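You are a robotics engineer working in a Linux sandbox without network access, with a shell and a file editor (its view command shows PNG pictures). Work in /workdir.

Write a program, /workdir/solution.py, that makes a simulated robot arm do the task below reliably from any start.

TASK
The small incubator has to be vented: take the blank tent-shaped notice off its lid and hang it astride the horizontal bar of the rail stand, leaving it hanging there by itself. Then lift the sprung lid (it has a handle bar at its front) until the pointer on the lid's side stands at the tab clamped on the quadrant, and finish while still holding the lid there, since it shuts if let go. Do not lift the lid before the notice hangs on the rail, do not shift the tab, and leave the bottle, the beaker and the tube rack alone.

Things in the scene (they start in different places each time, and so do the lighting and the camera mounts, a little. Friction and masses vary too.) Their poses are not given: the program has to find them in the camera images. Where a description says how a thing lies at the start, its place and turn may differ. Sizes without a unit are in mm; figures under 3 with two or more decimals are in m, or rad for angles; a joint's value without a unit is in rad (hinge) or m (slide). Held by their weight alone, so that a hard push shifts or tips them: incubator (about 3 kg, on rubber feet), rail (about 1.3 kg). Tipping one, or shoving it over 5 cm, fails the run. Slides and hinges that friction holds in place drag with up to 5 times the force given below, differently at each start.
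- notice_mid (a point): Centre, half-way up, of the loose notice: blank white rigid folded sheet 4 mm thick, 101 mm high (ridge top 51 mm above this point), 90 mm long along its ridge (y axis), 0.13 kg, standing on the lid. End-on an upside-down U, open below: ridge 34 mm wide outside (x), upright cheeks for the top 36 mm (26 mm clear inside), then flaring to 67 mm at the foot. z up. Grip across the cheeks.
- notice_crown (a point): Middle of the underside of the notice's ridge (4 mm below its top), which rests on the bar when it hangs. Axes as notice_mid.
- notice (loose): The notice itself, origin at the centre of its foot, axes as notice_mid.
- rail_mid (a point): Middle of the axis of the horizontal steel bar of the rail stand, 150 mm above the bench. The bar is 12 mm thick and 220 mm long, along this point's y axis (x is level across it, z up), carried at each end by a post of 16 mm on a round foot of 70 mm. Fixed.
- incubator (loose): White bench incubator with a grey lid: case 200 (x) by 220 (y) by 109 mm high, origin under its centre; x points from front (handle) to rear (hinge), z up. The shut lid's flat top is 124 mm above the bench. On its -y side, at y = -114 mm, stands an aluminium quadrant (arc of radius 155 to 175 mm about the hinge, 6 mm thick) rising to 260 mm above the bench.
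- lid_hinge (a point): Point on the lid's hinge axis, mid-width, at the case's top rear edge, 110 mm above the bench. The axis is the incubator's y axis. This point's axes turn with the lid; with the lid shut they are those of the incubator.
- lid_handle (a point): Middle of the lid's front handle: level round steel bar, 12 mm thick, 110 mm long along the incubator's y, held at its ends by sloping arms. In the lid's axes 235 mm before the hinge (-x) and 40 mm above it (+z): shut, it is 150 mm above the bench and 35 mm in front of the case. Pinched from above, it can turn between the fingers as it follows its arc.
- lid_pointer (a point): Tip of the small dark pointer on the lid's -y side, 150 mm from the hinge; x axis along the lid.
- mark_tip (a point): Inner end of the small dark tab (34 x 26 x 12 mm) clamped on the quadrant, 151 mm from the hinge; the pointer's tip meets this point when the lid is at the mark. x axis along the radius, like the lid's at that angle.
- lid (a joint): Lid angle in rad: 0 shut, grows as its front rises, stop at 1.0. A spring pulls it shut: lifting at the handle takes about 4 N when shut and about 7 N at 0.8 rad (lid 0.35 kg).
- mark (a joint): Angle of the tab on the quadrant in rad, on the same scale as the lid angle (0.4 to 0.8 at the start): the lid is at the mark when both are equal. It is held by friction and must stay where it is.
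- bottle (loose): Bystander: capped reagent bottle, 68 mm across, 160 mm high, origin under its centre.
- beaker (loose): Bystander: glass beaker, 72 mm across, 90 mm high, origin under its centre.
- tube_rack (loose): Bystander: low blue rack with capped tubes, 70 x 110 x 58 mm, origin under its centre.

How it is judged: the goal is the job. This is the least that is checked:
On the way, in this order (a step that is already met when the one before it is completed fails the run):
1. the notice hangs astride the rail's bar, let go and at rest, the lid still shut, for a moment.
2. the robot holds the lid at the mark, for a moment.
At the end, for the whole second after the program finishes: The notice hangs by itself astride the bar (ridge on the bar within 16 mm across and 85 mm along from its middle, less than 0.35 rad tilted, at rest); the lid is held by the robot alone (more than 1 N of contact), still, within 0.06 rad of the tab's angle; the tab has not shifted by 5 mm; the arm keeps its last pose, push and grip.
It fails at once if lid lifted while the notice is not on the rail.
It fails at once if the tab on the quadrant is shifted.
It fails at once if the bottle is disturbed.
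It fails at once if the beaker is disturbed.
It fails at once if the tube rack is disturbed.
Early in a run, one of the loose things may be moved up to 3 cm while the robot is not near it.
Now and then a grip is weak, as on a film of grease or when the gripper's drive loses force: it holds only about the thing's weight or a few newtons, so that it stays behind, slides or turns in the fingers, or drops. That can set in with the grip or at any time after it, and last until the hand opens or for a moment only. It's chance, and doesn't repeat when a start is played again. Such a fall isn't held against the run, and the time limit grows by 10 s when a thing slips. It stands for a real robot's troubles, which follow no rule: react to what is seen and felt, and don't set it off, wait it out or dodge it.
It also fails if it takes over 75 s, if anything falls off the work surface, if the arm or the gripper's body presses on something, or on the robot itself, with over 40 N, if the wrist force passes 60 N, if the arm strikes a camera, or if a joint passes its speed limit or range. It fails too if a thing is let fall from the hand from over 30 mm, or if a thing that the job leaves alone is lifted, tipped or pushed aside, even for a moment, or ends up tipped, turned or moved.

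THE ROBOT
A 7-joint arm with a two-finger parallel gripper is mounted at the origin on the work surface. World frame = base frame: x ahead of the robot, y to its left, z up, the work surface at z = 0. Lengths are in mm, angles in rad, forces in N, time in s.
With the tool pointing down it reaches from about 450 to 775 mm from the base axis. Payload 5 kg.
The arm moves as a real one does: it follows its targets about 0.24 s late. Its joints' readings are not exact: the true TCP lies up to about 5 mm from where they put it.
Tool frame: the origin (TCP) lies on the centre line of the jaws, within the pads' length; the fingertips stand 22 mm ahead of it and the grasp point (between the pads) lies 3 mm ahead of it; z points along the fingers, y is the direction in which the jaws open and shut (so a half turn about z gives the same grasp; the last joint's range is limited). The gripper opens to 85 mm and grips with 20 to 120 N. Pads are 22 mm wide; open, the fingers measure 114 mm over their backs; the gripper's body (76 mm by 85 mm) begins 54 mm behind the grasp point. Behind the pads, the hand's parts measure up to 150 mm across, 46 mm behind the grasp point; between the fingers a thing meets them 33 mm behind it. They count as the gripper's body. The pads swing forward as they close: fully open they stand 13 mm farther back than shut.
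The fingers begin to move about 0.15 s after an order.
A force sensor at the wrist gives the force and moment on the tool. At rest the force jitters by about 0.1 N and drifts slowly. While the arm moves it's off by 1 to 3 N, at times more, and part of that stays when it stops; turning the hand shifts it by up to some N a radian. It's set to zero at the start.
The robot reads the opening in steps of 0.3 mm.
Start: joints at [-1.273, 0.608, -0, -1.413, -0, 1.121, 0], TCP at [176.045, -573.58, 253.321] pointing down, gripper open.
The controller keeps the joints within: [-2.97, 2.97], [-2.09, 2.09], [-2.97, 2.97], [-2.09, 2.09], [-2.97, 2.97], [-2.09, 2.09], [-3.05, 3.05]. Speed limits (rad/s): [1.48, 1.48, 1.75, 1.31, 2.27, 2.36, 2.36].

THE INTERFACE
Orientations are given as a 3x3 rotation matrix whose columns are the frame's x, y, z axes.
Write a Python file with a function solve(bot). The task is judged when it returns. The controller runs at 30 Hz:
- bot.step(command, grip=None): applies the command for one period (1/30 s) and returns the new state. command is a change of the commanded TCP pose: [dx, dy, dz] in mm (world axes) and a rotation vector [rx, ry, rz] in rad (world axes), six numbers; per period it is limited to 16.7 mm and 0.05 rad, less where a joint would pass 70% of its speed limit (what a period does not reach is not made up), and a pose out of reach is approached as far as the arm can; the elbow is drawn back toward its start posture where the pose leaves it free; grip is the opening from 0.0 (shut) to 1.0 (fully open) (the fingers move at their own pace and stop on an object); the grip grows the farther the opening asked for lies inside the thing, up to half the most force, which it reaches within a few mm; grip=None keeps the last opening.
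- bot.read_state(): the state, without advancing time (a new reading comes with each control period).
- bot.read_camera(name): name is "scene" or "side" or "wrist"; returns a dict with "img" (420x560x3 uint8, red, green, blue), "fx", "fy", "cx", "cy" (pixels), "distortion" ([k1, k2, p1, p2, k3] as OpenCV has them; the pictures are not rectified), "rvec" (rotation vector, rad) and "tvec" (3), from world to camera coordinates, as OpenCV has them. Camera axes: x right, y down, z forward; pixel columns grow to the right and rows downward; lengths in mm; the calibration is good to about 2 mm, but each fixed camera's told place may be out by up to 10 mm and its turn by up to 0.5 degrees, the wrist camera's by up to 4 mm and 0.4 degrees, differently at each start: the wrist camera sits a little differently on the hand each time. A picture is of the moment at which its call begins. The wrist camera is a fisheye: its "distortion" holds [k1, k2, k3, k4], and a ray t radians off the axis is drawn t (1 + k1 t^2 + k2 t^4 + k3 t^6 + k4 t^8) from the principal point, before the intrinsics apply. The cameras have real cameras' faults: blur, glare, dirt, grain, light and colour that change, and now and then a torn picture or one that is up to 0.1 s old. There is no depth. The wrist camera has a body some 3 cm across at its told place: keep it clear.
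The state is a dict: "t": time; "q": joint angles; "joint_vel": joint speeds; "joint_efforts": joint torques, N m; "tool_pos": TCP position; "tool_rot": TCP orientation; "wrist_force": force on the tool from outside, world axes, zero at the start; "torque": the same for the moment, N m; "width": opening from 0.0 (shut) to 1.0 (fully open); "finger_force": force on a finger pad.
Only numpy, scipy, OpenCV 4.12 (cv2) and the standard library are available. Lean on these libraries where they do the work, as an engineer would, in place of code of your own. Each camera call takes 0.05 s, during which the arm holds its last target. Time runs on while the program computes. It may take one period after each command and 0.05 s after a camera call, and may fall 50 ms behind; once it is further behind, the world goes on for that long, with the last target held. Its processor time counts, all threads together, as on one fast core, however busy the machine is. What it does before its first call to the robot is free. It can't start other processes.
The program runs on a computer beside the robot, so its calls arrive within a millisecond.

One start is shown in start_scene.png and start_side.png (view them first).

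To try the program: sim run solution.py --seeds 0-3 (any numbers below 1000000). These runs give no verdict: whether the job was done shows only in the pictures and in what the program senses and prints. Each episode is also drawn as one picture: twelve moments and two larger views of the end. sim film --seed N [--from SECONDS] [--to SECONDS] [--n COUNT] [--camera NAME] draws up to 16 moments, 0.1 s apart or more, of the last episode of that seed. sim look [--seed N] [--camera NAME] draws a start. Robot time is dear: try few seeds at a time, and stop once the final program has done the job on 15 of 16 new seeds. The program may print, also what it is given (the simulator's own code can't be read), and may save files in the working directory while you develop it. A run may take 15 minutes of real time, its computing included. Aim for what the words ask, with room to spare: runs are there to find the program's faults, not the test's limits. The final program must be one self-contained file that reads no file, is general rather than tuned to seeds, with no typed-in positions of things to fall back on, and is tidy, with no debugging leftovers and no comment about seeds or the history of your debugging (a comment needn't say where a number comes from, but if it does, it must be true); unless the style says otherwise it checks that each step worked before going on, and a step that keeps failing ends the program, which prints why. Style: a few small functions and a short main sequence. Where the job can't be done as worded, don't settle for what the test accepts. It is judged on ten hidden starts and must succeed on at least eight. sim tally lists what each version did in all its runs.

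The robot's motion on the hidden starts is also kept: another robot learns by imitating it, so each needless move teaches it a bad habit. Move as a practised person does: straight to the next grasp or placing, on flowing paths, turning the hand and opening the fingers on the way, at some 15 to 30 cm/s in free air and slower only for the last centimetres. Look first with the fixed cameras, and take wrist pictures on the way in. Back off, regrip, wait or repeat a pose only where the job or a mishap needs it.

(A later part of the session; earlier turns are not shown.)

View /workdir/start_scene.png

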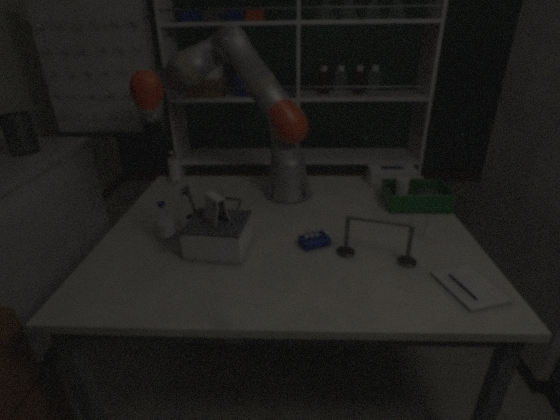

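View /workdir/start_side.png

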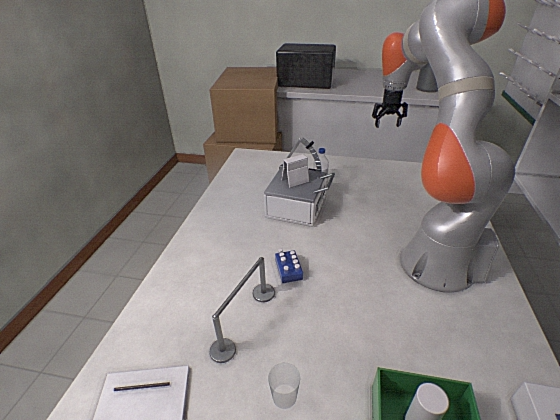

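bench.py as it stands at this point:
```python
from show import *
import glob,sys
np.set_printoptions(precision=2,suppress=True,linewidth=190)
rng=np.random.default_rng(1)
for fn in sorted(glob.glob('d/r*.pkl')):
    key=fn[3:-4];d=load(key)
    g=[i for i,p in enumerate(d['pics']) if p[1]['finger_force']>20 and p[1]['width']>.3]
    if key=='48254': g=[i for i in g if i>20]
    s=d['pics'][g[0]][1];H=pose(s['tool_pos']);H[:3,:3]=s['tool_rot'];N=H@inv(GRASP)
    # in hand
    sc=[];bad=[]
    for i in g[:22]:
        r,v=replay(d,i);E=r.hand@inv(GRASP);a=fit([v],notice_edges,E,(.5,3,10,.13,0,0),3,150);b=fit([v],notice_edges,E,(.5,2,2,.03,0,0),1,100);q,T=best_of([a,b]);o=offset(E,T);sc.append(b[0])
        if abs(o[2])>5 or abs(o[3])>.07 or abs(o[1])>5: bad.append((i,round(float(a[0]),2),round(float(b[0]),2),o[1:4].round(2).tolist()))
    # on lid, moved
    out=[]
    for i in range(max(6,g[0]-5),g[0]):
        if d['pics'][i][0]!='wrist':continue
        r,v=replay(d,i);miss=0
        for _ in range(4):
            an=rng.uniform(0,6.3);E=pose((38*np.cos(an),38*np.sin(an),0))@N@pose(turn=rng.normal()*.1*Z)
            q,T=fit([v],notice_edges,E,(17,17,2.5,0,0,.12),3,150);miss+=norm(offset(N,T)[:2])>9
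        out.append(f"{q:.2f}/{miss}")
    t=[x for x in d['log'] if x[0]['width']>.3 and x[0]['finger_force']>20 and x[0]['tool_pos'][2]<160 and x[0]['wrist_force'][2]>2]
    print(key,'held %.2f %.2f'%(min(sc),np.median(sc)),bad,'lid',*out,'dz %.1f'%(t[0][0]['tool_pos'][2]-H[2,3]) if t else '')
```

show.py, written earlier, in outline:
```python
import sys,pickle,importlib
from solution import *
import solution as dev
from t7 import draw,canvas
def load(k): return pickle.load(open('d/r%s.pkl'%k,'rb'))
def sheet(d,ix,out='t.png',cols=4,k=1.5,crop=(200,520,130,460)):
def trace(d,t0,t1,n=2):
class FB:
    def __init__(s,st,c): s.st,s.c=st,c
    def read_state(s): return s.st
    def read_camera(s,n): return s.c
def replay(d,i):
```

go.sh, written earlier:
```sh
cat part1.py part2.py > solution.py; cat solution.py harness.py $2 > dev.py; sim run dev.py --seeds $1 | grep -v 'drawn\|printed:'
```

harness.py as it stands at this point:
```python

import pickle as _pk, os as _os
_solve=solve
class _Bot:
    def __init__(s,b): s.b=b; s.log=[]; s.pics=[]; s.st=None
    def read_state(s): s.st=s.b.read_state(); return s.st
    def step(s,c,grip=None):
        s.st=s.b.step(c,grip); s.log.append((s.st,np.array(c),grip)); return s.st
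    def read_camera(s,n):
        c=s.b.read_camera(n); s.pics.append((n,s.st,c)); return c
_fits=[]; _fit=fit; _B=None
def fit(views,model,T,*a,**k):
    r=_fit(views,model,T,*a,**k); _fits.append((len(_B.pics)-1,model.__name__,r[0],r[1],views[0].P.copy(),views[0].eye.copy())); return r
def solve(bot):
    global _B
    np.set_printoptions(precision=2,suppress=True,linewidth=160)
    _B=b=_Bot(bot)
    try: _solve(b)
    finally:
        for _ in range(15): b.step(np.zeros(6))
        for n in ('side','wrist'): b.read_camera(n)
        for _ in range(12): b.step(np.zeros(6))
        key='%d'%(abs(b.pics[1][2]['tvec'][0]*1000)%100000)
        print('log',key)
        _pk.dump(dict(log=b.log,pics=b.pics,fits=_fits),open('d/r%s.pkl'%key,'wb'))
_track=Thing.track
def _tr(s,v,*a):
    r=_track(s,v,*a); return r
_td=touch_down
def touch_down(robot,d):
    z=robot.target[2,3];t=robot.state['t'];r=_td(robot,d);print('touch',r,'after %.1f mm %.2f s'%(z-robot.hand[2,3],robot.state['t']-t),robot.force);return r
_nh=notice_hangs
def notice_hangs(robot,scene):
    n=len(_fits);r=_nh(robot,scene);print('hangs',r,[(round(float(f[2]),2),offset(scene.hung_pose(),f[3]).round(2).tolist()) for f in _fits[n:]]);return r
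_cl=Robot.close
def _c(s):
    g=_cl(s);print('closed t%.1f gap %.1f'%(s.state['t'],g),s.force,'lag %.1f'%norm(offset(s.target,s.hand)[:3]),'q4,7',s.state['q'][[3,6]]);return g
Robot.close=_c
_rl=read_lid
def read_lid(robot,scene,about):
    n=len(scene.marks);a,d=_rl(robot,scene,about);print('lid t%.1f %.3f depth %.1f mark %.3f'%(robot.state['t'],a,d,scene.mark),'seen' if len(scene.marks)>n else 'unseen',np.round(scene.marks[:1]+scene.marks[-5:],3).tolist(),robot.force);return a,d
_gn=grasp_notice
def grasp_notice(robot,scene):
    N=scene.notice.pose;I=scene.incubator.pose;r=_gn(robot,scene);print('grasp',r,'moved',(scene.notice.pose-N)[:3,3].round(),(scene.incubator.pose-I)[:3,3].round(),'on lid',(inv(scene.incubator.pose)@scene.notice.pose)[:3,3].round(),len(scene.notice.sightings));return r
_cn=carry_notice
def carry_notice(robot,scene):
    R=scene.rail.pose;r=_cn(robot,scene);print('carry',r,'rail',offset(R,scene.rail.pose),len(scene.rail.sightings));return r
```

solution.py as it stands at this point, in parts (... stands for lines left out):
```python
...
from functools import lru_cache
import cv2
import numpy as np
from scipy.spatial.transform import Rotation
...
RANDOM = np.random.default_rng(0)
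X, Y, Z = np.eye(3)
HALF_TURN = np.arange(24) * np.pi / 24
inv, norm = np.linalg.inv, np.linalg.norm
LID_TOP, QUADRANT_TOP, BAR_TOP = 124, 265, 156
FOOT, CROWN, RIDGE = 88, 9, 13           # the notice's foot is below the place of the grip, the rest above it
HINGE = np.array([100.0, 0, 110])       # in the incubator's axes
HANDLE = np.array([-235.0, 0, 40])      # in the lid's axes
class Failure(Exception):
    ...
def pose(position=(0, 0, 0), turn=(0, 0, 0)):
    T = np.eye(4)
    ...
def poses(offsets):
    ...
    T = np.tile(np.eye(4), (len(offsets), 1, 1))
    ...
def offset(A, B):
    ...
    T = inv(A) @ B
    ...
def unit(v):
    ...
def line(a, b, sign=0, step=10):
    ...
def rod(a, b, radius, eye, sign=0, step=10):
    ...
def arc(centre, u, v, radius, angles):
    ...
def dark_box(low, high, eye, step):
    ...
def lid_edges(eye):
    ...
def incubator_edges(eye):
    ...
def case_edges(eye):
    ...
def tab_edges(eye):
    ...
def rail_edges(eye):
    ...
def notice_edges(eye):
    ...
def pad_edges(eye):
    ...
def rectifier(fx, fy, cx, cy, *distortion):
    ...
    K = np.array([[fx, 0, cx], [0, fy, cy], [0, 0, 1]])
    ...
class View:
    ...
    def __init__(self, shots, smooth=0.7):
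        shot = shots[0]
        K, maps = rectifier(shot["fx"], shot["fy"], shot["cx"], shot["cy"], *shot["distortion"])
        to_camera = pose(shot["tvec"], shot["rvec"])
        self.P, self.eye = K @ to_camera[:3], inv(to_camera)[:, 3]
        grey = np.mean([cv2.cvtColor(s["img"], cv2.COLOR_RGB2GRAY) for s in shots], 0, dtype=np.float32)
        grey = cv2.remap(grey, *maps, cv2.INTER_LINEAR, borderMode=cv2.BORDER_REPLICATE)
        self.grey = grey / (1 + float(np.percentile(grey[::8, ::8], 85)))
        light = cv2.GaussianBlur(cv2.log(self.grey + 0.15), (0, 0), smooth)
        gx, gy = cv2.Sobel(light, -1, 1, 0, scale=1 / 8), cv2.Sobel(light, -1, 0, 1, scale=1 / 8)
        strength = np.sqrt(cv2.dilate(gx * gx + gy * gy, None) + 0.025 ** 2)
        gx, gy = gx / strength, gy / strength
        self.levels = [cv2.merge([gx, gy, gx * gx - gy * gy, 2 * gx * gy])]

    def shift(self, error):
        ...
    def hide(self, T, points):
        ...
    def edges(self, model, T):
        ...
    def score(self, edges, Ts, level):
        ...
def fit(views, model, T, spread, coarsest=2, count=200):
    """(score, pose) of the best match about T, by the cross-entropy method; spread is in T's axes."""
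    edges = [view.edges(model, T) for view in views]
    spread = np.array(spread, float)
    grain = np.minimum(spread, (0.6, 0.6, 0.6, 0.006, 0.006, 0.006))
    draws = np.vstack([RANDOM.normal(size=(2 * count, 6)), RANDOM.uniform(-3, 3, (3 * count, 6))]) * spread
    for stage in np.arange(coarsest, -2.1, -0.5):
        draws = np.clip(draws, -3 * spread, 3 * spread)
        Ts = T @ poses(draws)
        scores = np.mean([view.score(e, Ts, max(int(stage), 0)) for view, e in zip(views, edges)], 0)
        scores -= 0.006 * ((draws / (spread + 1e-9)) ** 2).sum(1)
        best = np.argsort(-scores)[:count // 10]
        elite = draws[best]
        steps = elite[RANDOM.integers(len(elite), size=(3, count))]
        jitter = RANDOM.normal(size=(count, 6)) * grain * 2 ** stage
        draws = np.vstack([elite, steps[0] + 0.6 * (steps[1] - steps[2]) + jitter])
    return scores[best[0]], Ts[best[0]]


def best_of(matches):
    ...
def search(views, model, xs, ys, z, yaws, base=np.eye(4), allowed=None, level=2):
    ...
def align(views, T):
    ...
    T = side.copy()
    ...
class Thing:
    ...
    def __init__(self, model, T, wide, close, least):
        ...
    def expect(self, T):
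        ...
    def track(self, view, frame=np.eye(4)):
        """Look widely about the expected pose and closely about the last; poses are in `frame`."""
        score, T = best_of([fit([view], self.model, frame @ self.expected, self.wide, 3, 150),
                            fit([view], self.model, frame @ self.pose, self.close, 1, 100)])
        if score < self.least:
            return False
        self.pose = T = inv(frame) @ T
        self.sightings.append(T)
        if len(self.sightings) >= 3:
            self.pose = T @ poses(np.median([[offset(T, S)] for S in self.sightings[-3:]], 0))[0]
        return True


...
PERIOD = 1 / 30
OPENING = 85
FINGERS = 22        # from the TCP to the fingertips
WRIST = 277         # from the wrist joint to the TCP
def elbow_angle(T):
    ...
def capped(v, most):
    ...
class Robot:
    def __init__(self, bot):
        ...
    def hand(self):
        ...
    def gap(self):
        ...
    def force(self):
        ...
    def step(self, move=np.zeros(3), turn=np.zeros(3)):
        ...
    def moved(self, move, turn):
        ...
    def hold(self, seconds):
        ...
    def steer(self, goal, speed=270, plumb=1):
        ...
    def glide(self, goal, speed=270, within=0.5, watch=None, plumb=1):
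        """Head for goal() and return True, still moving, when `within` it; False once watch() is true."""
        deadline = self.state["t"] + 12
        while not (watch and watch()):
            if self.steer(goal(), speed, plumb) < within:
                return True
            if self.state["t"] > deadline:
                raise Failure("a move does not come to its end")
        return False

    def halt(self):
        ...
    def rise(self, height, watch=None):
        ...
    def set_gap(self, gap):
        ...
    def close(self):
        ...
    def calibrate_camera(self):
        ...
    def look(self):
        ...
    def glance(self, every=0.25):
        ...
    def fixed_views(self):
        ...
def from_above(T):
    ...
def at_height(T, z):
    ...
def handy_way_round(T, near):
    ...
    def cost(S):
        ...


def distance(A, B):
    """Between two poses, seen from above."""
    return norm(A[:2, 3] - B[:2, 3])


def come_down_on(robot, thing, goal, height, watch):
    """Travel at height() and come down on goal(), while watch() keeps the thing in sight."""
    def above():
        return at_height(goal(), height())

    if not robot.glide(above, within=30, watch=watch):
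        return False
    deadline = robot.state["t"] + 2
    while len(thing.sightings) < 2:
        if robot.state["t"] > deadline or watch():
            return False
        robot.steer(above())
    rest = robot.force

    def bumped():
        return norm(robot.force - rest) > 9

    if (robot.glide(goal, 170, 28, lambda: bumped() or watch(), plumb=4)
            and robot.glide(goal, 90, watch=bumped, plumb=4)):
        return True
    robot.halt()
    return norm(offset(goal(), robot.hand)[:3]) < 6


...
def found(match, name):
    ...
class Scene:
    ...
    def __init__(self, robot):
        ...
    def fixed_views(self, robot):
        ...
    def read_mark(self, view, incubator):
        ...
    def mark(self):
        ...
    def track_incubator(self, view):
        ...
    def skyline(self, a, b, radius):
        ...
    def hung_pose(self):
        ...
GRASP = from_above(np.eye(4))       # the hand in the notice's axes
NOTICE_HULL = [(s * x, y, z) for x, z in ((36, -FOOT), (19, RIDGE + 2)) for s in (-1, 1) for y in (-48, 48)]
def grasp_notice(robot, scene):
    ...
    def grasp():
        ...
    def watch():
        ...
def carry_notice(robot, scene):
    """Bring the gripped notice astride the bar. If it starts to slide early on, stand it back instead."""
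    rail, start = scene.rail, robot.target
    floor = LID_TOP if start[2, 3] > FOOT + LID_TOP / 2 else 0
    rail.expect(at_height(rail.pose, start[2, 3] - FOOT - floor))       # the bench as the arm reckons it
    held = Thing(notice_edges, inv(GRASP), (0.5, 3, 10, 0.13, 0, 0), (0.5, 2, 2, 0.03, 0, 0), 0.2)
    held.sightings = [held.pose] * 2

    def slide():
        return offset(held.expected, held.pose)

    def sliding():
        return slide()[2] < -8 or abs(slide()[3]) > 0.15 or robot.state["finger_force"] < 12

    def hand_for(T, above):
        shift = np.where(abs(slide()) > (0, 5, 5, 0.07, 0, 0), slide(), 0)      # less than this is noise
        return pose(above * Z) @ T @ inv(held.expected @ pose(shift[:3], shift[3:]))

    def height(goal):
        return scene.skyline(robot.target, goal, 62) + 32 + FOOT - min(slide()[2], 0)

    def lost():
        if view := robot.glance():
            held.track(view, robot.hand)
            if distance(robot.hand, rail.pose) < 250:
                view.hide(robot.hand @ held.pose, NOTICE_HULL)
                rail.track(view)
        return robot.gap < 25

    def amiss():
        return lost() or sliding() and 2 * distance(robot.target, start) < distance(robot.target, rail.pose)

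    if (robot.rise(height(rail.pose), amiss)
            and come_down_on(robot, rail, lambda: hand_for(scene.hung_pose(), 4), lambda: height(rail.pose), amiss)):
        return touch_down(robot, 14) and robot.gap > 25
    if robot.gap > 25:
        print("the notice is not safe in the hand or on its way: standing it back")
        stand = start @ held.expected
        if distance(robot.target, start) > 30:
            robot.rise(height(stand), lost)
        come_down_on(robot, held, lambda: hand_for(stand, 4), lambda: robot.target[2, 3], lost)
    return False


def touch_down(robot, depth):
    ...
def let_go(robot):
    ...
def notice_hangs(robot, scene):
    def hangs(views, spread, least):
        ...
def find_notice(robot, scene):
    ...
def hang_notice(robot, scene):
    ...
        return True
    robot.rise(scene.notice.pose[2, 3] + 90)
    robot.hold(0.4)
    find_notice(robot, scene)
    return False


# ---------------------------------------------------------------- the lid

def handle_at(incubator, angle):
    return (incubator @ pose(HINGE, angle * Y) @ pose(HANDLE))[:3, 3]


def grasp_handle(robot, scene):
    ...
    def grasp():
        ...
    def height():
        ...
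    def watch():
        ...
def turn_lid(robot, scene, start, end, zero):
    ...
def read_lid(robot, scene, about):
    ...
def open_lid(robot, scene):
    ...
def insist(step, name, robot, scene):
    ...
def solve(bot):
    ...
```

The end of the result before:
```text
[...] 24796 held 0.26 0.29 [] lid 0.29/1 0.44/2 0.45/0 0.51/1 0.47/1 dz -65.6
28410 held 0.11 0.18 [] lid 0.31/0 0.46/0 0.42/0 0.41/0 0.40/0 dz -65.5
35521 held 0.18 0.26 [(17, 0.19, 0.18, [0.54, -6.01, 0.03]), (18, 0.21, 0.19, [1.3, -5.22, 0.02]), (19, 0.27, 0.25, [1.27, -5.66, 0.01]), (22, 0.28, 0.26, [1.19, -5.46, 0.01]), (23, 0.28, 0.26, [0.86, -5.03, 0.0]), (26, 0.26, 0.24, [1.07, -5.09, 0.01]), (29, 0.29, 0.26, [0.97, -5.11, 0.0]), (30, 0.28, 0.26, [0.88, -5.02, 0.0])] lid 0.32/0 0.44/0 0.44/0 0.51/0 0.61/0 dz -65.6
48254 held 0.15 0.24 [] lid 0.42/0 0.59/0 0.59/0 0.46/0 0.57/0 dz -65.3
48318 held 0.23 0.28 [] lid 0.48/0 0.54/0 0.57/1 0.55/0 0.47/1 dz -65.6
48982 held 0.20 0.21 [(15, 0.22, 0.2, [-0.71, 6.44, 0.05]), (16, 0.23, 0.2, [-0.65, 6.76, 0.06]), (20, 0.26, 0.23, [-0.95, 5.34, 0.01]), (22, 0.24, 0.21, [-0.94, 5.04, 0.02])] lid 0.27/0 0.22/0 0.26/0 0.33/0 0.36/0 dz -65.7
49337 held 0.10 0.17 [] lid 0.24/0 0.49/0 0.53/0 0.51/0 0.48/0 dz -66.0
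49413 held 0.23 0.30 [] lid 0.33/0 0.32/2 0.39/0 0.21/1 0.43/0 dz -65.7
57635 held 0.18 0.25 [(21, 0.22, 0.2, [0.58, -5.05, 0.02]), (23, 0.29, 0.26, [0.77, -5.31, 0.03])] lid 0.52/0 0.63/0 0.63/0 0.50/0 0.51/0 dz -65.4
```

```bash
cd /workdir; python3 - <<'E'
s=open('part1.py').read()
s=s.replace('''        strength = np.sqrt(cv2.dilate(gx * gx + gy * gy, None) + 0.025 ** 2)
''','''        energy = gx * gx + gy * gy
        grain = float(np.clip(4 * np.median(energy[::8, ::8]), 0.012 ** 2, 0.025 ** 2))
        strength = np.sqrt(cv2.dilate(energy, None) + grain)
''').replace("grain = np.minimum(spread","finest = np.minimum(spread").replace("* grain * 2","* finest * 2")
open('part1.py','w').write(s)
E
cat part1.py part2.py > solution.py; sed -i 's/abs(o\[2\])>5/abs(o[2])>7/; s/.12),3,150/.12),3,220/' bench.py; OMP_NUM_THREADS=1 python3 bench.py
```

```text
12509 held 0.22 0.32 [] lid 0.49/0 0.55/0 0.48/1 0.47/0 0.63/0 dz -65.9
17917 held 0.17 0.26 [] lid 0.34/3 0.33/1 0.37/1 0.50/0 0.39/2 dz -61.2
18051 held 0.18 0.27 [] lid 0.48/0 0.49/0 0.72/0 0.61/0 0.37/1 dz -66.1
23405 held 0.26 0.30 [] lid 0.16/0 0.28/0 0.39/0 0.40/0 0.53/0 dz -65.6
23621 held 0.11 0.25 [] lid 0.55/0 0.53/0 0.51/0 0.53/0 0.50/0 dz -65.4
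24796 held 0.27 0.32 [] lid 0.30/1 0.46/2 0.49/0 0.54/0 0.49/1 dz -65.6
28410 held 0.19 0.23 [] lid 0.33/0 0.50/0 0.47/0 0.45/0 0.43/0 dz -65.5
35521 held 0.21 0.29 [] lid 0.36/0 0.49/0 0.34/1 0.53/0 0.64/0 dz -65.6
48254 held 0.21 0.25 [] lid 0.45/0 0.62/0 0.60/0 0.48/0 0.59/0 dz -65.3
48318 held 0.27 0.30 [] lid 0.52/0 0.58/0 0.61/1 0.57/0 0.48/1 dz -65.6
48982 held 0.22 0.25 [] lid 0.29/0 0.24/0 0.29/0 0.35/0 0.38/1 dz -65.7
49337 held 0.17 0.23 [] lid 0.25/0 0.51/0 0.58/0 0.56/0 0.51/0 dz -66.0
49413 held 0.28 0.32 [] lid 0.35/0 0.36/1 0.42/0 0.22/1 0.44/0 dz -65.7
57635 held 0.24 0.31 [] lid 0.58/0 0.71/0 0.70/0 0.52/1 0.54/2 dz -65.4
```

```bash
cd /workdir; sed 's/.12),3,220/.12),2,200/' bench.py > b2.py; OMP_NUM_THREADS=1 python3 b2.py | sed 's/.*lid//'
python3 - <<'E'
s=open('part2.py').read()
s=s.replace("hand_for(scene.hung_pose(), 4)","hand_for(scene.hung_pose(), 2)").replace("(0.5, 2, 2, 0.03, 0, 0), 0.2)","(0.5, 2, 2, 0.03, 0, 0), 0.17)").replace("(0, 5, 5, 0.07, 0, 0)","(0, 5, 7, 0.07, 0, 0)").replace("slide()[2] < -8","slide()[2] < -9")
s=s.replace("self.wide, 3, 150)","self.wide, 2, 200)")
open('part2.py','w').write(s)
E
cat > fault.py <<'E'

# dev only: provoke mishaps.  FAULT = (thing, delay after the grip, gap to ask for, duration)
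_step=_Bot.step
def _fs(s,c,grip=None):
    st=s.st
    if not hasattr(s,'t0'): s.t0=None; s.over=False
    thing,delay,gap,dur=FAULT
    if s.t0 is None and st['finger_force']>30 and (st['width']>.3)==(thing=='notice'): s.t0=st['t']
    if s.t0 is not None and not s.over:
        if grip>0 or st['t']>s.t0+delay+dur: s.over=True
        elif st['t']>s.t0+delay: grip=gap/85
    return _step(s,c,grip)
_Bot.step=_fs
_fn=find_notice
def find_notice(robot,scene):
    n=len(_fits)
    try: _fn(robot,scene)
    finally: print('find t%.1f'%robot.state['t'],[round(float(f[2]),2) for f in _fits[n:]],scene.notice.pose[:3,3])
E
(cat fault.py; echo "FAULT=('notice',1.9,45,.4)") > f1.py; sh go.sh 9 f1.py
(cat fault.py; echo "FAULT=('notice',0.25,45,.45)") > f1.py; sh go.sh 12 f1.py
(cat fault.py; echo "FAULT=('handle',1.2,20,.4)") > f1.py; sh go.sh 13 f1.py
```

```text
 0.49/0 0.55/0 0.48/0 0.47/0 0.63/0 dz -65.9
 0.34/3 0.32/0 0.37/0 0.50/0 0.62/0 dz -61.2
 0.48/0 0.49/0 0.72/0 0.61/0 0.38/0 dz -66.1
 0.16/0 0.28/0 0.39/0 0.40/0 0.53/0 dz -65.6
 0.55/0 0.54/0 0.51/0 0.53/0 0.50/0 dz -65.4
 0.31/0 0.46/2 0.49/0 0.54/0 0.49/0 dz -65.6
 0.33/0 0.50/0 0.47/0 0.45/0 0.43/0 dz -65.5
 0.36/0 0.49/0 0.47/0 0.53/0 0.64/0 dz -65.6
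 0.45/0 0.62/0 0.60/0 0.47/0 0.58/0 dz -65.3
 0.52/0 0.58/0 0.60/0 0.57/0 0.49/1 dz -65.6
 0.29/0 0.24/0 0.29/0 0.35/0 0.38/0 dz -65.7
 0.25/0 0.51/0 0.58/0 0.56/0 0.51/0 dz -66.0
 0.35/0 0.36/0 0.42/0 0.41/0 0.44/0 dz -65.7
 0.58/0 0.71/0 0.70/0 0.52/0 0.32/1 dz -65.4
seed 9: stopped at 11.38 s: the arm or the gripper's body pressed on something with over 40 N (gripper body/arm wrist3 on rail_c0) (11.38 s, 1.29 s of it while the program computed)
  peaks (forces smoothed over 0.04 s; joint_speed as a share of its limit): {'wrist_N': 37.08, 'joint_speed': 0.28}
    closed t4.5 gap 33.0 [-2.83  0.9   9.66] lag 0.6 q4,7 [-1.39  0.87]
    grasp True moved [ -2. -16.  -1.] [ -6. -17.  -1.] on lid [ 11.  27. 212.] 4
    carry False rail [ 0.  0. -1.  0.  0.  0.] 0
    find t8.2 [0.0, -0.0, 0.12, 0.12, 0.05, 0.1, 0.19, 0.17, 0.16, 0.18] [590.05 216.47  86.75]
    hanging the notice did not work at 8.2 s
1 run
seed 12: stopped at 5.75 s: the force at the wrist passed 60 N (5.75 s, 0.62 s of it while the program computed)
  peaks (forces smoothed over 0.04 s; joint_speed as a share of its limit): {'wrist_N': 61.4, 'joint_speed': 0.25}
    closed t4.5 gap 33.0 [-1.75  0.43  7.9 ] lag 0.6 q4,7 [-1.33 -0.24]
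    grasp True moved [-9. -4.  0.] [-6. -8. -2.] on lid [ 12.  35. 214.] 6
    the notice is not safe in the hand or on its way: standing it back
1 run
seed 13: ran (18.72 s, 0.5 s of it while the program computed)
  peaks (forces smoothed over 0.04 s; joint_speed as a share of its limit): {'wrist_N': 18.13, 'joint_speed': 0.45}
    closed t5.1 gap 33.0 [-0.86  2.12 11.38] lag 0.7 q4,7 [-1.42  2.36]
    grasp True moved [ 1. -5. -1.] [ 3. -5. -3.] on lid [ 20. -10. 215.] 4
    touch True after 2.5 mm 0.70 s [-4.92 -0.74 17.65]
    carry True rail [  8.18 -30.45  -0.11   0.     0.    -0.  ] 5
    hangs True [(0.32, [0.1, 1.12, -1.41, 0.0, 0.0, -0.0])]
    closed t13.3 gap 10.3 [ 4.07 -0.14  2.91] lag 0.5 q4,7 [-1.94  1.44]
    lid t15.4 0.581 depth 6.2 mark 0.612 seen [0.612, 0.612, 0.608, 0.612, 0.628, 0.632] [-11.37   2.51   1.56]
    lid t16.4 0.620 depth 6.9 mark 0.612 seen [0.612, 0.608, 0.612, 0.628, 0.632, 0.612] [ -0.08   0.79 -11.06]
    done: the notice hangs on the rail and the lid is held at the mark
    log 24796
1 run
```

```bash
cd /workdir; sim film --seed 9 --from 6 --to 11.4 --n 12 --camera side; ls -t pics | head -3; ls -t d | head -3
```

```bash
cd /workdir; sim film --seed 12 --from 4.5 --to 5.75 --n 12 --camera wrist; python3 -c "
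from show import *
d=load(57635);print(d['log'][-1][0]['t']);trace(d,4.3,6,1);fits(d,'notice_edges',4.4,6,1)"
```

```text
picture: /workdir/pics/part_0_9.png
part_0_9.png
film_32_13.png
film_31_12.png
r24796.pkl
r17917.pkl
r48254.pkl
```

```text
picture: /workdir/pics/part_1_12.png
18.3583
4.31 [ 561.1 -293.6  213.9] [0. 0. 0.] [ 0.   0.  -0.3] 37.4 0
4.34 [ 561.2 -293.6  213.8] [0. 0. 0.] [-0.8 -0.6  7. ] 33.0 62
4.38 [ 561.2 -293.7  213.8] [0. 0. 0.] [-1.   0.1  6.9] 33.0 61
4.41 [ 561.2 -293.7  213.8] [0. 0. 0.] [-1.3  0.3  8. ] 33.0 61
4.49 [ 561.2 -293.7  213.8] [ 0.   0.  33.3] [-2.   0.4  9.9] 33.0 61
4.53 [ 561.3 -293.7  213.8] [ 0.   0.  66.7] [-2.   0.4  9.7] 33.0 61
4.56 [ 561.2 -293.7  213.8] [  0.   0. 100.] [-1.5  0.1  7.2] 33.0 61
4.59 [ 561.1 -293.7  214. ] [  0.    0.  133.3] [-0.4 -0.6  0.2] 33.0 60
4.62 [ 561.1 -293.6  214.5] [  0.    0.  166.7] [-0.3 -0.2 -2.4] 33.0 60
4.66 [ 561.  -293.6  215.6] [  0.   0. 200.] [-0.1 -0.4 -3. ] 33.0 60
4.74 [ 561.1 -293.6  221.3] [  0.   0. 220.] [-0.3 -0.5 -1.2] 33.0 60
4.78 [ 561.1 -293.6  224. ] [  0.   0. 217.] [ 0.9  0.1 -1.3] 33.0 60
4.81 [ 561.1 -293.6  227.1] [  0.    0.  199.7] [-0.3 -0.4 -2.7] 33.0 60
4.84 [ 561.1 -293.7  230.7] [ 15.5  26.6 186.9] [-0.5 -0.9 -1.4] 33.0 60
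4.88 [ 561.2 -293.7  234.7] [ 30.4  52.3 171.8] [ 0.  -0.  -1.3] 33.0 60
4.91 [ 561.2 -293.7  239.3] [ 44.6  77.  154.5] [-0.1 -0.2 -2.2] 33.0 60
4.99 [ 562.  -292.7  251.7] [ 58.  100.9 135.5] [ 0.1 -0.6 -0.2] 33.0 60
5.03 [ 562.5 -292.   256.2] [ 70.4 123.5 114.4] [ 0.6 -0.4 -0. ] 33.0 60
5.06 [ 563.  -291.1  260.4] [ 82.  145.4  92.1] [-0.8 -0.3 -0.9] 33.0 60
5.09 [ 563.7 -289.8  264.4] [ 93.  167.4  69.6] [-1.7 -2.  -0.5] 33.0 60
5.12 [ 564.7 -288.1  268.3] [103.1 189.7  46.9] [-1.5 -2.4 -1.2] 33.0 60
5.16 [ 566.1 -285.7  271.9] [111.9 212.4  24.1] [-1.4 -0.9 -0.1] 33.0 60
5.24 [ 570.9 -277.2  279.7] [118.3 235.6   1.1] [-0.   0.7 -0.4] 33.0 60
5.28 [ 573.  -273.4  282. ] [116.7 243.4  -5.2] [ 0.5 -0.2  0.2] 33.0 60
5.31 [ 575.  -269.6  283.9] [113.2 245.1  -5.2] [-1.6 -1.2 -0.1] 33.0 60
5.34 [ 577.3 -265.3  285.5] [109.7 246.7  -5.2] [-0.2 -1.7 -0.4] 33.0 60
5.38 [ 579.8 -260.5  286.6] [106.2 248.2  -5.2] [-1.1 -0.2 -0.9] 33.0 60
5.41 [ 582.6 -255.   287.6] [102.6 249.7  -5.2] [-0.9 -0.3 -1.9] 33.0 60
5.49 [ 590.1 -239.4  288.9] [ 98.9 251.2  -4.8] [-0.7  0.2 -1.7] 33.0 60
5.53 [ 592.9 -233.3  289.2] [ 95.3 252.6  -4.8] [ 0.2  1.1 -0.6] 33.0 60
5.56 [ 595.5 -227.5  289.4] [ 91.7 253.9  -4.8] [-0.4  0.1 -1. ] 33.0 60
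5.59 [ 598.  -221.7  289.5] [ 88.1 255.2  -4.8] [-0.6 -2.4 -1.7] 33.0 60
5.62 [ 600.7 -215.4  289.6] [ 84.4 256.4  -4.8] [-0.9  0.  -3.2] 33.0 60
5.66 [ 603.4 -208.8  289.6] [ 80.8 257.6  -4.8] [-0.4 -1.7 -2.5] 33.0 60
5.74 [ 610.2 -191.1  289.5] [ 77.1 258.7  -4.8] [ 0.   1.1 -2.4] 33.0 60
5.78 [ 612.6 -184.5  289.4] [ 73.4 259.8  -4.8] [ 0.8  1.6 -0.1] 33.0 60
5.81 [ 614.8 -178.2  289.4] [ 69.7 260.8  -4.8] [-0.5  0.4 -0. ] 33.0 60
5.84 [ 616.9 -172.   289.3] [ 66.  261.8  -4.8] [ 1.  -2.1 -0.3] 33.0 60
5.88 [ 619.  -165.4  289.2] [ 62.3 262.7  -4.8] [ 0.9 -1.5  0.2] 33.0 60
5.91 [ 621.2 -158.4  289.1] [ 58.6 263.5  -4.8] [ 0.5  0.  -1.8] 33.0 60
5.99 [ 626.7 -139.9  288.8] [ 54.9 264.3  -4.2] [ 0.  -0.1 -1.4] 33.0 60
12 t4.41 0.41 [ -0.01   2.59 -93.93   0.02   0.    -0.  ] hand [ 561. -294.  214.] 61
13 t4.66 0.41 [ -0.19   0.97 -92.27   0.     0.     0.  ] hand [ 561. -294.  216.] 60
14 t4.91 0.40 [ -0.03   2.56 -93.59   0.02   0.    -0.  ] hand [ 561. -294.  239.] 60
15 t5.16 0.42 [ -0.27   1.16 -92.37   0.    -0.     0.  ] hand [ 566. -286.  272.] 60
16 t5.41 0.39 [ -0.24   1.8  -93.05   0.02   0.     0.  ] hand [ 583. -255.  288.] 60
17 t5.66 0.35 [ -0.19   2.49 -94.38   0.02  -0.     0.  ] hand [ 603. -209.  290.] 60
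18 t5.91 0.27 [ -0.2    1.26 -93.97  -0.    -0.    -0.  ] hand [ 621. -158.  289.] 60
```

View /workdir/pics/part_0_9.png

View /workdir/pics/part_1_12.png

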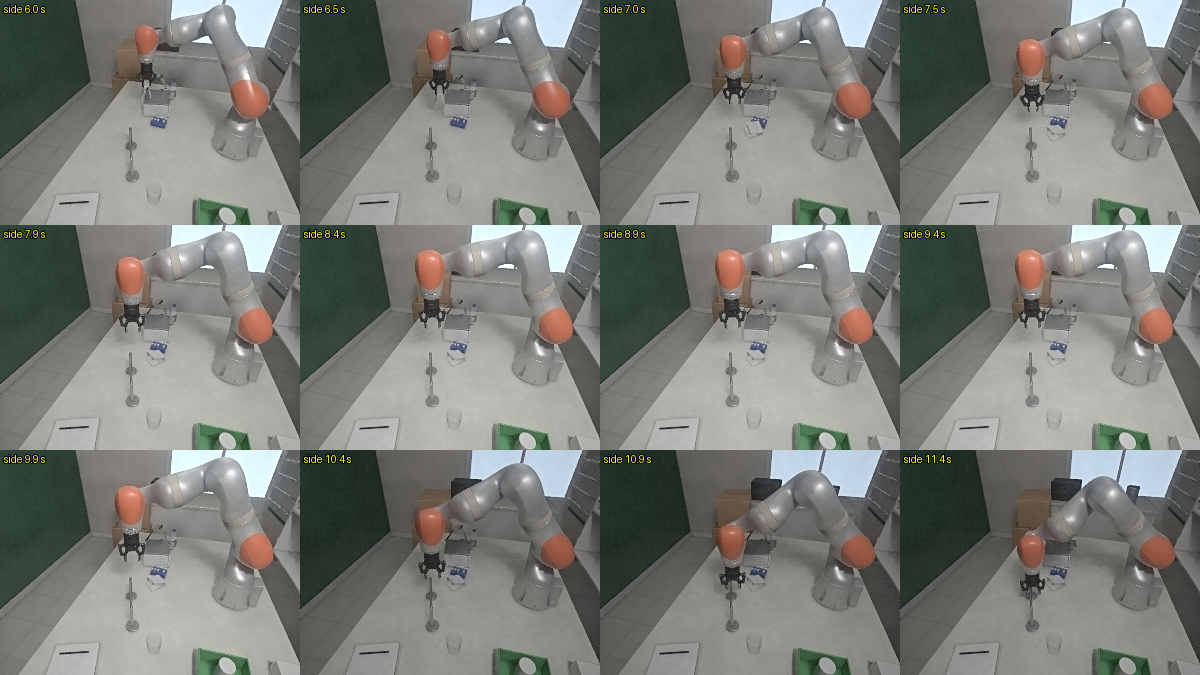

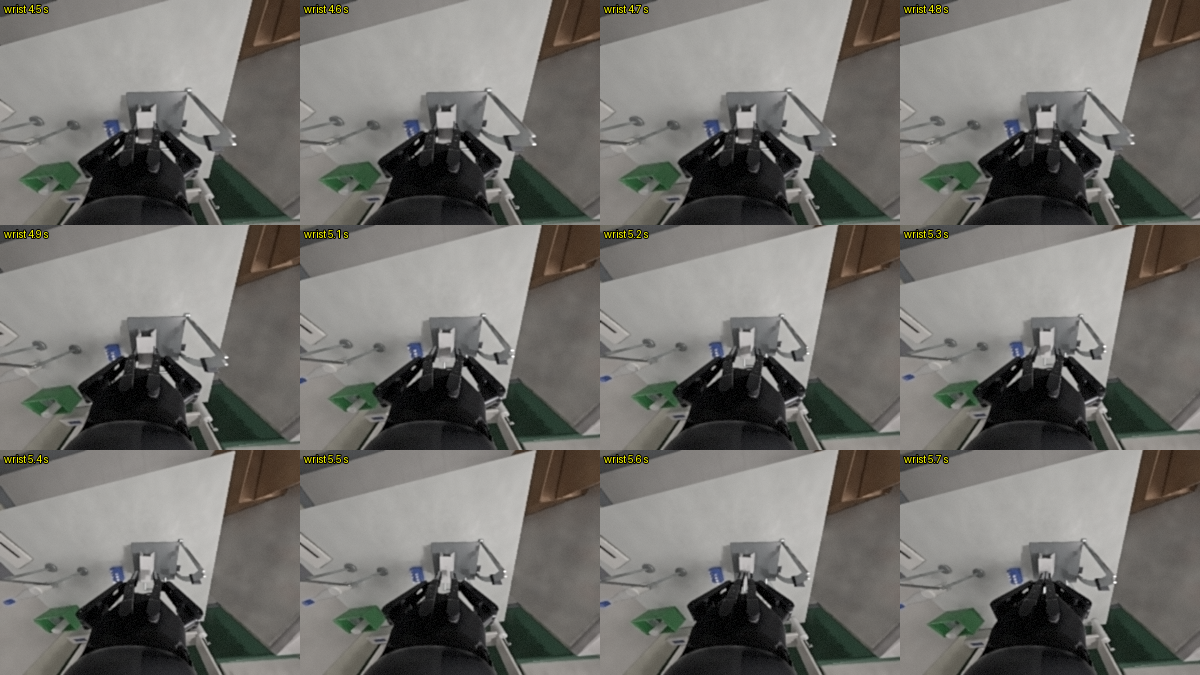

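```bash
cd /workdir; cat solution.py > probe4.py; cat >> probe4.py <<'E'
def solve(bot):
    np.set_printoptions(precision=1,suppress=True)
    r=Robot(bot); r.calibrate_camera(); sc=Scene(r); grasp_notice(r,sc)
    up=pose(3*Z)@r.target; r.glide(lambda:up)
    for g in (28,30,31,32,32.5,33,33.5):
        r.set_gap(g); r.hold(.35); print(g,round(r.gap,1),round(r.state['finger_force'],1))
    r.set_gap(32.5); r.hold(.3)
    for i in range(60):
        r.step(-Z*4/30)
        if i%5==4: print(r.hand[2,3].round(1),r.force,round(r.state['finger_force']))
        if r.force[2]>42: break
E
sim run probe4.py --seeds 12 | grep -v drawn
```

```text
seed 12: ran (9.82 s, 0.58 s of it while the program computed)
  peaks (forces smoothed over 0.04 s; joint_speed as a share of its limit): {'wrist_N': 58.3, 'joint_speed': 0.25}
  printed:
    28 33.0 59.8
    30 33.0 59.8
    31 33.0 59.8
    32 33.0 59.8
    32.5 33.3 37.5
    33 33.3 37.4
    33.5 33.5 19.9
    215.5 [ 0.2 -0.5 -0.5] 40
    215.1 [ 0.5 -0.6 -0.8] 40
    214.5 [ 0.  -0.5 -0.7] 40
    213.9 [ 0.1 -0.1  2.4] 40
    213.5 [-2.6  1.2 12.6] 41
    213.3 [-5.2  3.  23. ] 43
    213.0 [-8.2  4.2 33.8] 44
1 run
```

```bash
cd /workdir; python3 - <<'E'
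s=open('part2.py').read()
a=s.index("def carry_notice");b=s.index("# ---------------------------------------------------------------- the lid")
s=s[:a]+'''class Load(Thing):
    """The notice in the hand, with its pose in the tool's axes."""

    def __init__(self, robot, rail):
        super().__init__(notice_edges, inv(GRASP), (0.5, 3, 10, 0.13, 0, 0), (0.5, 2, 2, 0.03, 0, 0), 0.17)
        self.robot, self.rail, self.sightings = robot, rail, [self.pose] * 2

    @property
    def slide(self):
        """How it has moved in the fingers, leaving out what is within the noise of the sightings."""
        moved = offset(self.expected, self.pose)
        return np.where(abs(moved) > (0, 5, 7, 0.07, 0, 0), moved, 0)

    def slipping(self):
        return self.slide[2] < -9 or abs(self.slide[3]) > 0.15 or self.robot.state["finger_force"] < 12

    def lost(self):
        """Keep the notice and the rail in sight, and tell whether the fingers have closed on nothing."""
        if view := self.robot.glance():
            hand = self.robot.hand
            self.track(view, hand)
            if distance(hand, self.rail.pose) < 250:
                view.hide(hand @ self.pose, NOTICE_HULL)
                self.rail.track(view)
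        return self.robot.gap < 25

    def hand_for(self, T, above):
        """The hand's pose that holds the notice that much above pose T."""
        return pose(above * Z) @ T @ inv(self.expected @ poses(self.slide[None])[0])

    def height_over(self, obstacle):
        return obstacle + 32 + FOOT - min(self.slide[2], 0)


def carry_notice(robot, scene):
    """Set the gripped notice astride the bar. If it slips early on or the way fails, stand it back."""
    rail, load, stand = scene.rail, Load(robot, scene.rail), robot.target @ inv(GRASP)
    floor = LID_TOP if stand[2, 3] - FOOT > LID_TOP / 2 else 0
    rail.expect(at_height(rail.pose, stand[2, 3] - FOOT - floor))     # on the bench as the arm reckons it

    def height(goal=rail.pose):
        return load.height_over(scene.skyline(robot.target, goal, 62))

    def amiss():
        early = 2 * distance(robot.target, stand) < distance(robot.target, rail.pose)
        return load.lost() or (early and load.slipping())

    if (robot.rise(height(), amiss)
            and come_down_on(robot, rail, lambda: load.hand_for(scene.hung_pose(), 14), height, amiss, 6)
            and touch_down(robot, [(12, 18), (22, 8)])):
        return
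    if robot.gap > 25:
        print("standing the notice back for a new grip")
        cruise = height(stand) if distance(robot.target, stand) > 20 else robot.target[2, 3]
        if (robot.rise(cruise - 15, load.lost)
                and come_down_on(robot, load, lambda: load.hand_for(stand, 45), lambda: cruise, load.lost)
                and robot.glide(lambda: load.hand_for(stand, 14), 40, 3, load.lost)):
            touch_down(robot, [(12, 18)])


def touch_down(robot, stages):
    """Creep down in stages of (depth, speed) until the load is felt to rest; False if it is not."""
    start, forces = robot.target, []

    def resting():
        forces.append(robot.force[2])
        return forces[-1] - np.median(forces[-10:]) > 2.2 or robot.gap < 25

    for depth, speed in stages:
        if not robot.glide(lambda: pose(-depth * Z) @ start, speed, 1, resting):
            robot.halt()
            return True
    return False


def notice_hangs(robot, scene):
    def hangs(views, spread):
        score, T = fit(views, notice_edges, scene.hung_pose(), spread)
        return score > 0.22 and abs(offset(scene.hung_pose(), T)[4]) < 0.25

    return (hangs([robot.look()], (2, 4, 1.5, 0, 0.06, 0.01))
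            or hangs(scene.fixed_views(robot), (8, 20, 2, 0, 0.06, 0.03)))


def find_notice(robot, scene):
    """Find the notice after a mishap: where it stood, or upright and within the hand's reach nearby."""
    box, rail = scene.incubator.pose, scene.rail.pose

    def free(x, y):
        place = box @ (x, y, 0, 1)
        across, along = (inv(rail) @ place)[:2]
        return (abs(x + 20) > 170 or abs(y) > 165) and (abs(across) > 85 or abs(along) > 190) and norm(place[:2]) > 440

    view = robot.look()
    score, T = fit([view], notice_edges, scene.notice.pose, scene.notice.wide)
    if score < 0.35:
        views, (x, y) = [*scene.fixed_views(robot), view], (inv(box) @ robot.hand)[:2, 3]
        around, on_lid = np.arange(-200, 201, 9), np.arange(-90, 91, 9)
        score, T = best_of([search(views, notice_edges, on_lid, on_lid, LID_TOP + FOOT, HALF_TURN, box),
                            search(views, notice_edges, x + around, y + around, FOOT, HALF_TURN, box, free)])
    if score < 0.24:
        raise Failure("the notice has fallen and does not stand upright where it can be gripped")
    scene.notice.expect(T)


def hang_notice(robot, scene):
    gripped = grasp_notice(robot, scene)
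    if gripped:
        carry_notice(robot, scene)
    robot.set_gap(58)
    robot.hold(0.35)
    robot.rise(min(robot.target[2, 3] + 65, 310))
    if gripped and distance(robot.hand, scene.rail.pose) < 120 and notice_hangs(robot, scene):
        return True
    robot.rise(300)
    robot.hold(0.5)
    find_notice(robot, scene)
    return False


'''+s[b:]
s=s.replace('''def come_down_on(robot, thing, goal, height, watch):
    """Travel at height() and come down on goal(), while watch() keeps the thing in sight."""''','''def come_down_on(robot, thing, goal, height, watch, within=0.5):
    """Travel at height() and come down on goal(), while watch() keeps the thing in sight.

    False if the thing is not seen, if watch() turns true or if the hand bumps into something.
    """''').replace("robot.glide(goal, 90, watch=bumped, plumb=4)","robot.glide(goal, 90, within, bumped, plumb=4)").replace("    return norm(offset(goal(), robot.hand)[:3]) < 6\n","    return False\n")
s=s.replace("            and come_down_on(robot, rail, lambda: load.hand_for(scene.hung_pose(), 14), height, amiss, 6)","            and come_down_on(robot, rail, lambda: load.hand_for(scene.hung_pose(), 14), height, amiss, 1.5)")
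open('part2.py','w').write(s)
s=open('harness.py').read().replace("print('carry',r,","print('carry',")
open('harness.py','w').write(s)
E
sh go.sh 14-21
```

```text
seed 14: ran (18.01 s, 0.53 s of it while the program computed)
  peaks (forces smoothed over 0.04 s; joint_speed as a share of its limit): {'wrist_N': 10.87, 'joint_speed': 0.5}
    closed t5.2 gap 33.0 [-1.7   0.65  8.63] lag 0.6 q4,7 [-1.52  1.26]
    grasp True moved [-7. -6. -1.] [-4. -7. -3.] on lid [ -5.  34. 213.] 4
    touch True after 15.4 mm 1.40 s [-2.46 -0.12 11.15]
    carry rail [ 20.46 -19.04  -0.94   0.     0.     0.01] 5
    hangs True [(0.32, [0.35, 0.33, -1.25, 0.0, 0.01, 0.0])]
    closed t13.6 gap 10.3 [-3.6  -0.34  3.7 ] lag 0.3 q4,7 [-1.88  0.98]
    lid t15.7 0.547 depth 1.4 mark 0.560 seen [0.568, 0.56, 0.56, 0.544, 0.564, 0.56] [-2.91 -1.19 -7.69]
    done: the notice hangs on the rail and the lid is held at the mark
    log 30072
seed 15: ran (22.03 s, 0.58 s of it while the program computed)
  peaks (forces smoothed over 0.04 s; joint_speed as a share of its limit): {'wrist_N': 18.35, 'joint_speed': 0.29}
    closed t6.8 gap 33.0 [-2.78 -0.22  8.91] lag 0.6 q4,7 [-1.34  1.03]
    grasp True moved [ 5. -3. -1.] [ 5. -3. -3.] on lid [ 11. -44. 214.] 4
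    touch True after 14.7 mm 1.33 s [-5.09  1.44 20.94]
    carry rail [25.57  2.24 -0.1   0.    0.   -0.01] 6
    hangs True [(0.38, [0.39, 0.33, -1.14, -0.0, 0.0, -0.01])]
    closed t17.1 gap 10.1 [-5.26 -0.24  5.14] lag 0.4 q4,7 [-1.63  2.51]
    lid t19.7 0.764 depth 2.7 mark 0.784 seen [0.776, 0.776, 0.788, 0.784, 0.78, 0.844] [-5.69  2.83 -6.33]
    done: the notice hangs on the rail and the lid is held at the mark
    log 9353
seed 16: ran (18.94 s, 0.57 s of it while the program computed)
  peaks (forces smoothed over 0.04 s; joint_speed as a share of its limit): {'wrist_N': 13.06, 'joint_speed': 0.32}
    closed t4.9 gap 33.0 [-2.91  0.35 10.48] lag 0.7 q4,7 [-1.49  1.23]
    grasp True moved [-9. -8. -1.] [ -9. -10.  -3.] on lid [ 41.   2. 214.] 4
    touch True after 15.3 mm 1.40 s [-3.55 -0.72 14.39]
    carry rail [-11.89 -18.66  -0.84   0.     0.    -0.04] 5
    hangs True [(0.36, [0.21, 0.54, -1.47, -0.0, 0.0, -0.01])]
    closed t14.6 gap 10.3 [-0.74 -0.01  3.04] lag 0.4 q4,7 [-1.95  1.17]
    lid t16.6 0.549 depth 0.6 mark 0.568 seen [0.564, 0.552, 0.556, 0.572, 0.568, 0.568] [-3.79 -0.82 -7.76]
    done: the notice hangs on the rail and the lid is held at the mark
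    log 26847
seed 17: ran (20.72 s, 0.56 s of it while the program computed)
  peaks (forces smoothed over 0.04 s; joint_speed as a share of its limit): {'wrist_N': 26.74, 'joint_speed': 0.33}
    closed t6.1 gap 33.0 [-2.54 -0.2   8.61] lag 0.6 q4,7 [-1.09  0.7 ]
    grasp True moved [-0.  3. -1.] [-0.  4. -4.] on lid [ 33.  18. 214.] 7
    touch True after 14.4 mm 1.30 s [-6.    4.91 29.6 ]
    carry rail [ -2.55 -16.8   -0.86   0.     0.    -0.  ] 7
    hangs True [(0.39, [0.6, 1.05, -0.01, -0.0, 0.0, -0.0])]
    closed t16.3 gap 10.1 [-4.22  0.21  5.23] lag 0.4 q4,7 [-1.75  1.88]
    lid t18.4 0.570 depth 1.2 mark 0.580 seen [0.58, 0.572, 0.584, 0.58, 0.58, 0.58] [-4.35  1.88 -6.06]
    done: the notice hangs on the rail and the lid is held at the mark
    log 23429
seed 18: ran (29.65 s, 0.47 s of it while the program computed)
  peaks (forces smoothed over 0.04 s; joint_speed as a share of its limit): {'wrist_N': 20.91, 'joint_speed': 0.56}
    closed t4.8 gap 33.0 [-1.71 -1.21  8.61] lag 0.6 q4,7 [-1.28 -0.3 ]
    grasp True moved [ -4. -15.   1.] [ -4. -15.  -2.] on lid [ 12.  -8. 215.] 6
    standing the notice back for a new grip
    touch False after 7.3 mm 0.63 s [ 0.66 -1.84 -1.5 ]
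    carry rail [-0.   0.   1.5  0.   0.  -0. ] 0
    hanging the notice did not work at 14.3 s
    closed t16.2 gap 33.0 [-1.15 -0.73  8.22] lag 0.6 q4,7 [-1.28 -0.36]
    grasp True moved [-1. -0.  1.] [-0.  0.  0.] on lid [ 11.  -8. 214.] 4
    touch True after 14.5 mm 1.30 s [-4.19 -1.37 23.72]
    carry rail [ 0.18 19.31 -1.59  0.    0.   -0.01] 5
    hangs True [(0.39, [0.39, -0.04, 0.21, 0.0, 0.01, 0.0])]
    closed t25.6 gap 10.1 [-2.43  0.86  4.34] lag 0.3 q4,7 [-1.83  1.39]
    lid t27.3 0.389 depth -0.3 mark 0.396 seen [0.392, 0.352, 0.376, 0.4, 0.396, 0.4] [-0.46  0.69 -7.47]
    done: the notice hangs on the rail and the lid is held at the mark
    log 32104
seed 19: ran (20.0 s, 0.55 s of it while the program computed)
  peaks (forces smoothed over 0.04 s; joint_speed as a share of its limit): {'wrist_N': 17.78, 'joint_speed': 0.3}
    closed t4.2 gap 33.0 [-2.15  1.08  9.03] lag 0.5 q4,7 [-1.51  0.75]
    grasp True moved [-8. -8.  0.] [-7. -9. -3.] on lid [  5.  -2. 215.] 4
    touch True after 15.3 mm 1.40 s [-3.89 -2.29 19.28]
    carry rail [17.31  1.96  0.71  0.    0.   -0.  ] 5
    hangs True [(0.33, [0.53, 1.33, -1.52, -0.0, 0.0, -0.01])]
    closed t15.6 gap 10.1 [ 1.   -0.28  2.72] lag 0.3 q4,7 [-1.95  1.06]
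    lid t17.6 0.561 depth 0.4 mark 0.576 seen [0.572, 0.564, 0.556, 0.576, 0.58, 0.58] [-2.43  0.5  -8.98]
    done: the notice hangs on the rail and the lid is held at the mark
    log 31267
seed 20: ran (19.57 s, 0.62 s of it while the program computed)
  peaks (forces smoothed over 0.04 s; joint_speed as a share of its limit): {'wrist_N': 15.04, 'joint_speed': 0.32}
    closed t4.5 gap 33.0 [-3.35 -0.96  9.13] lag 0.7 q4,7 [-1.07 -0.38]
    grasp True moved [-8. -3.  1.] [-10.  -6.  -3.] on lid [ 32. -38. 216.] 6
    touch True after 12.2 mm 1.03 s [-3.89 -1.14 17.14]
    carry rail [-13.88 -16.08   1.57   0.     0.    -0.03] 5
    hangs True [(0.39, [-0.21, -0.18, -2.77, 0.0, 0.0, 0.0])]
    closed t15.4 gap 10.1 [-4.59  0.96  4.99] lag 0.4 q4,7 [-1.72  0.87]
    lid t17.2 0.438 depth 0.5 mark 0.456 seen [0.452, 0.404, 0.46, 0.456, 0.448, 0.456] [-1.43 -0.46 -7.18]
    done: the notice hangs on the rail and the lid is held at the mark
    log 12699
seed 21: ran (21.33 s, 0.52 s of it while the program computed)
  peaks (forces smoothed over 0.04 s; joint_speed as a share of its limit): {'wrist_N': 20.97, 'joint_speed': 0.28}
    closed t6.6 gap 33.3 [-2.02 -0.66  7.6 ] lag 0.5 q4,7 [-1.14  1.06]
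    grasp True moved [13. -4. -2.] [11. -4. -4.] on lid [ 24.  47. 214.] 4
    touch True after 14.9 mm 1.37 s [-4.92  3.63 24.17]
    carry rail [ 33.05 -24.33  -1.43   0.     0.    -0.  ] 7
    hangs True [(0.38, [0.22, 0.94, -1.58, 0.0, 0.01, -0.0])]
    closed t17.3 gap 10.3 [-1.28 -0.44  3.83] lag 0.3 q4,7 [-1.77  2.18]
    lid t19.0 0.389 depth -0.2 mark 0.396 seen [0.388, 0.392, 0.396, 0.4, 0.452, 0.368] [ 1.85  0.42 -9.44]
    done: the notice hangs on the rail and the lid is held at the mark
    log 6004
8 run
```

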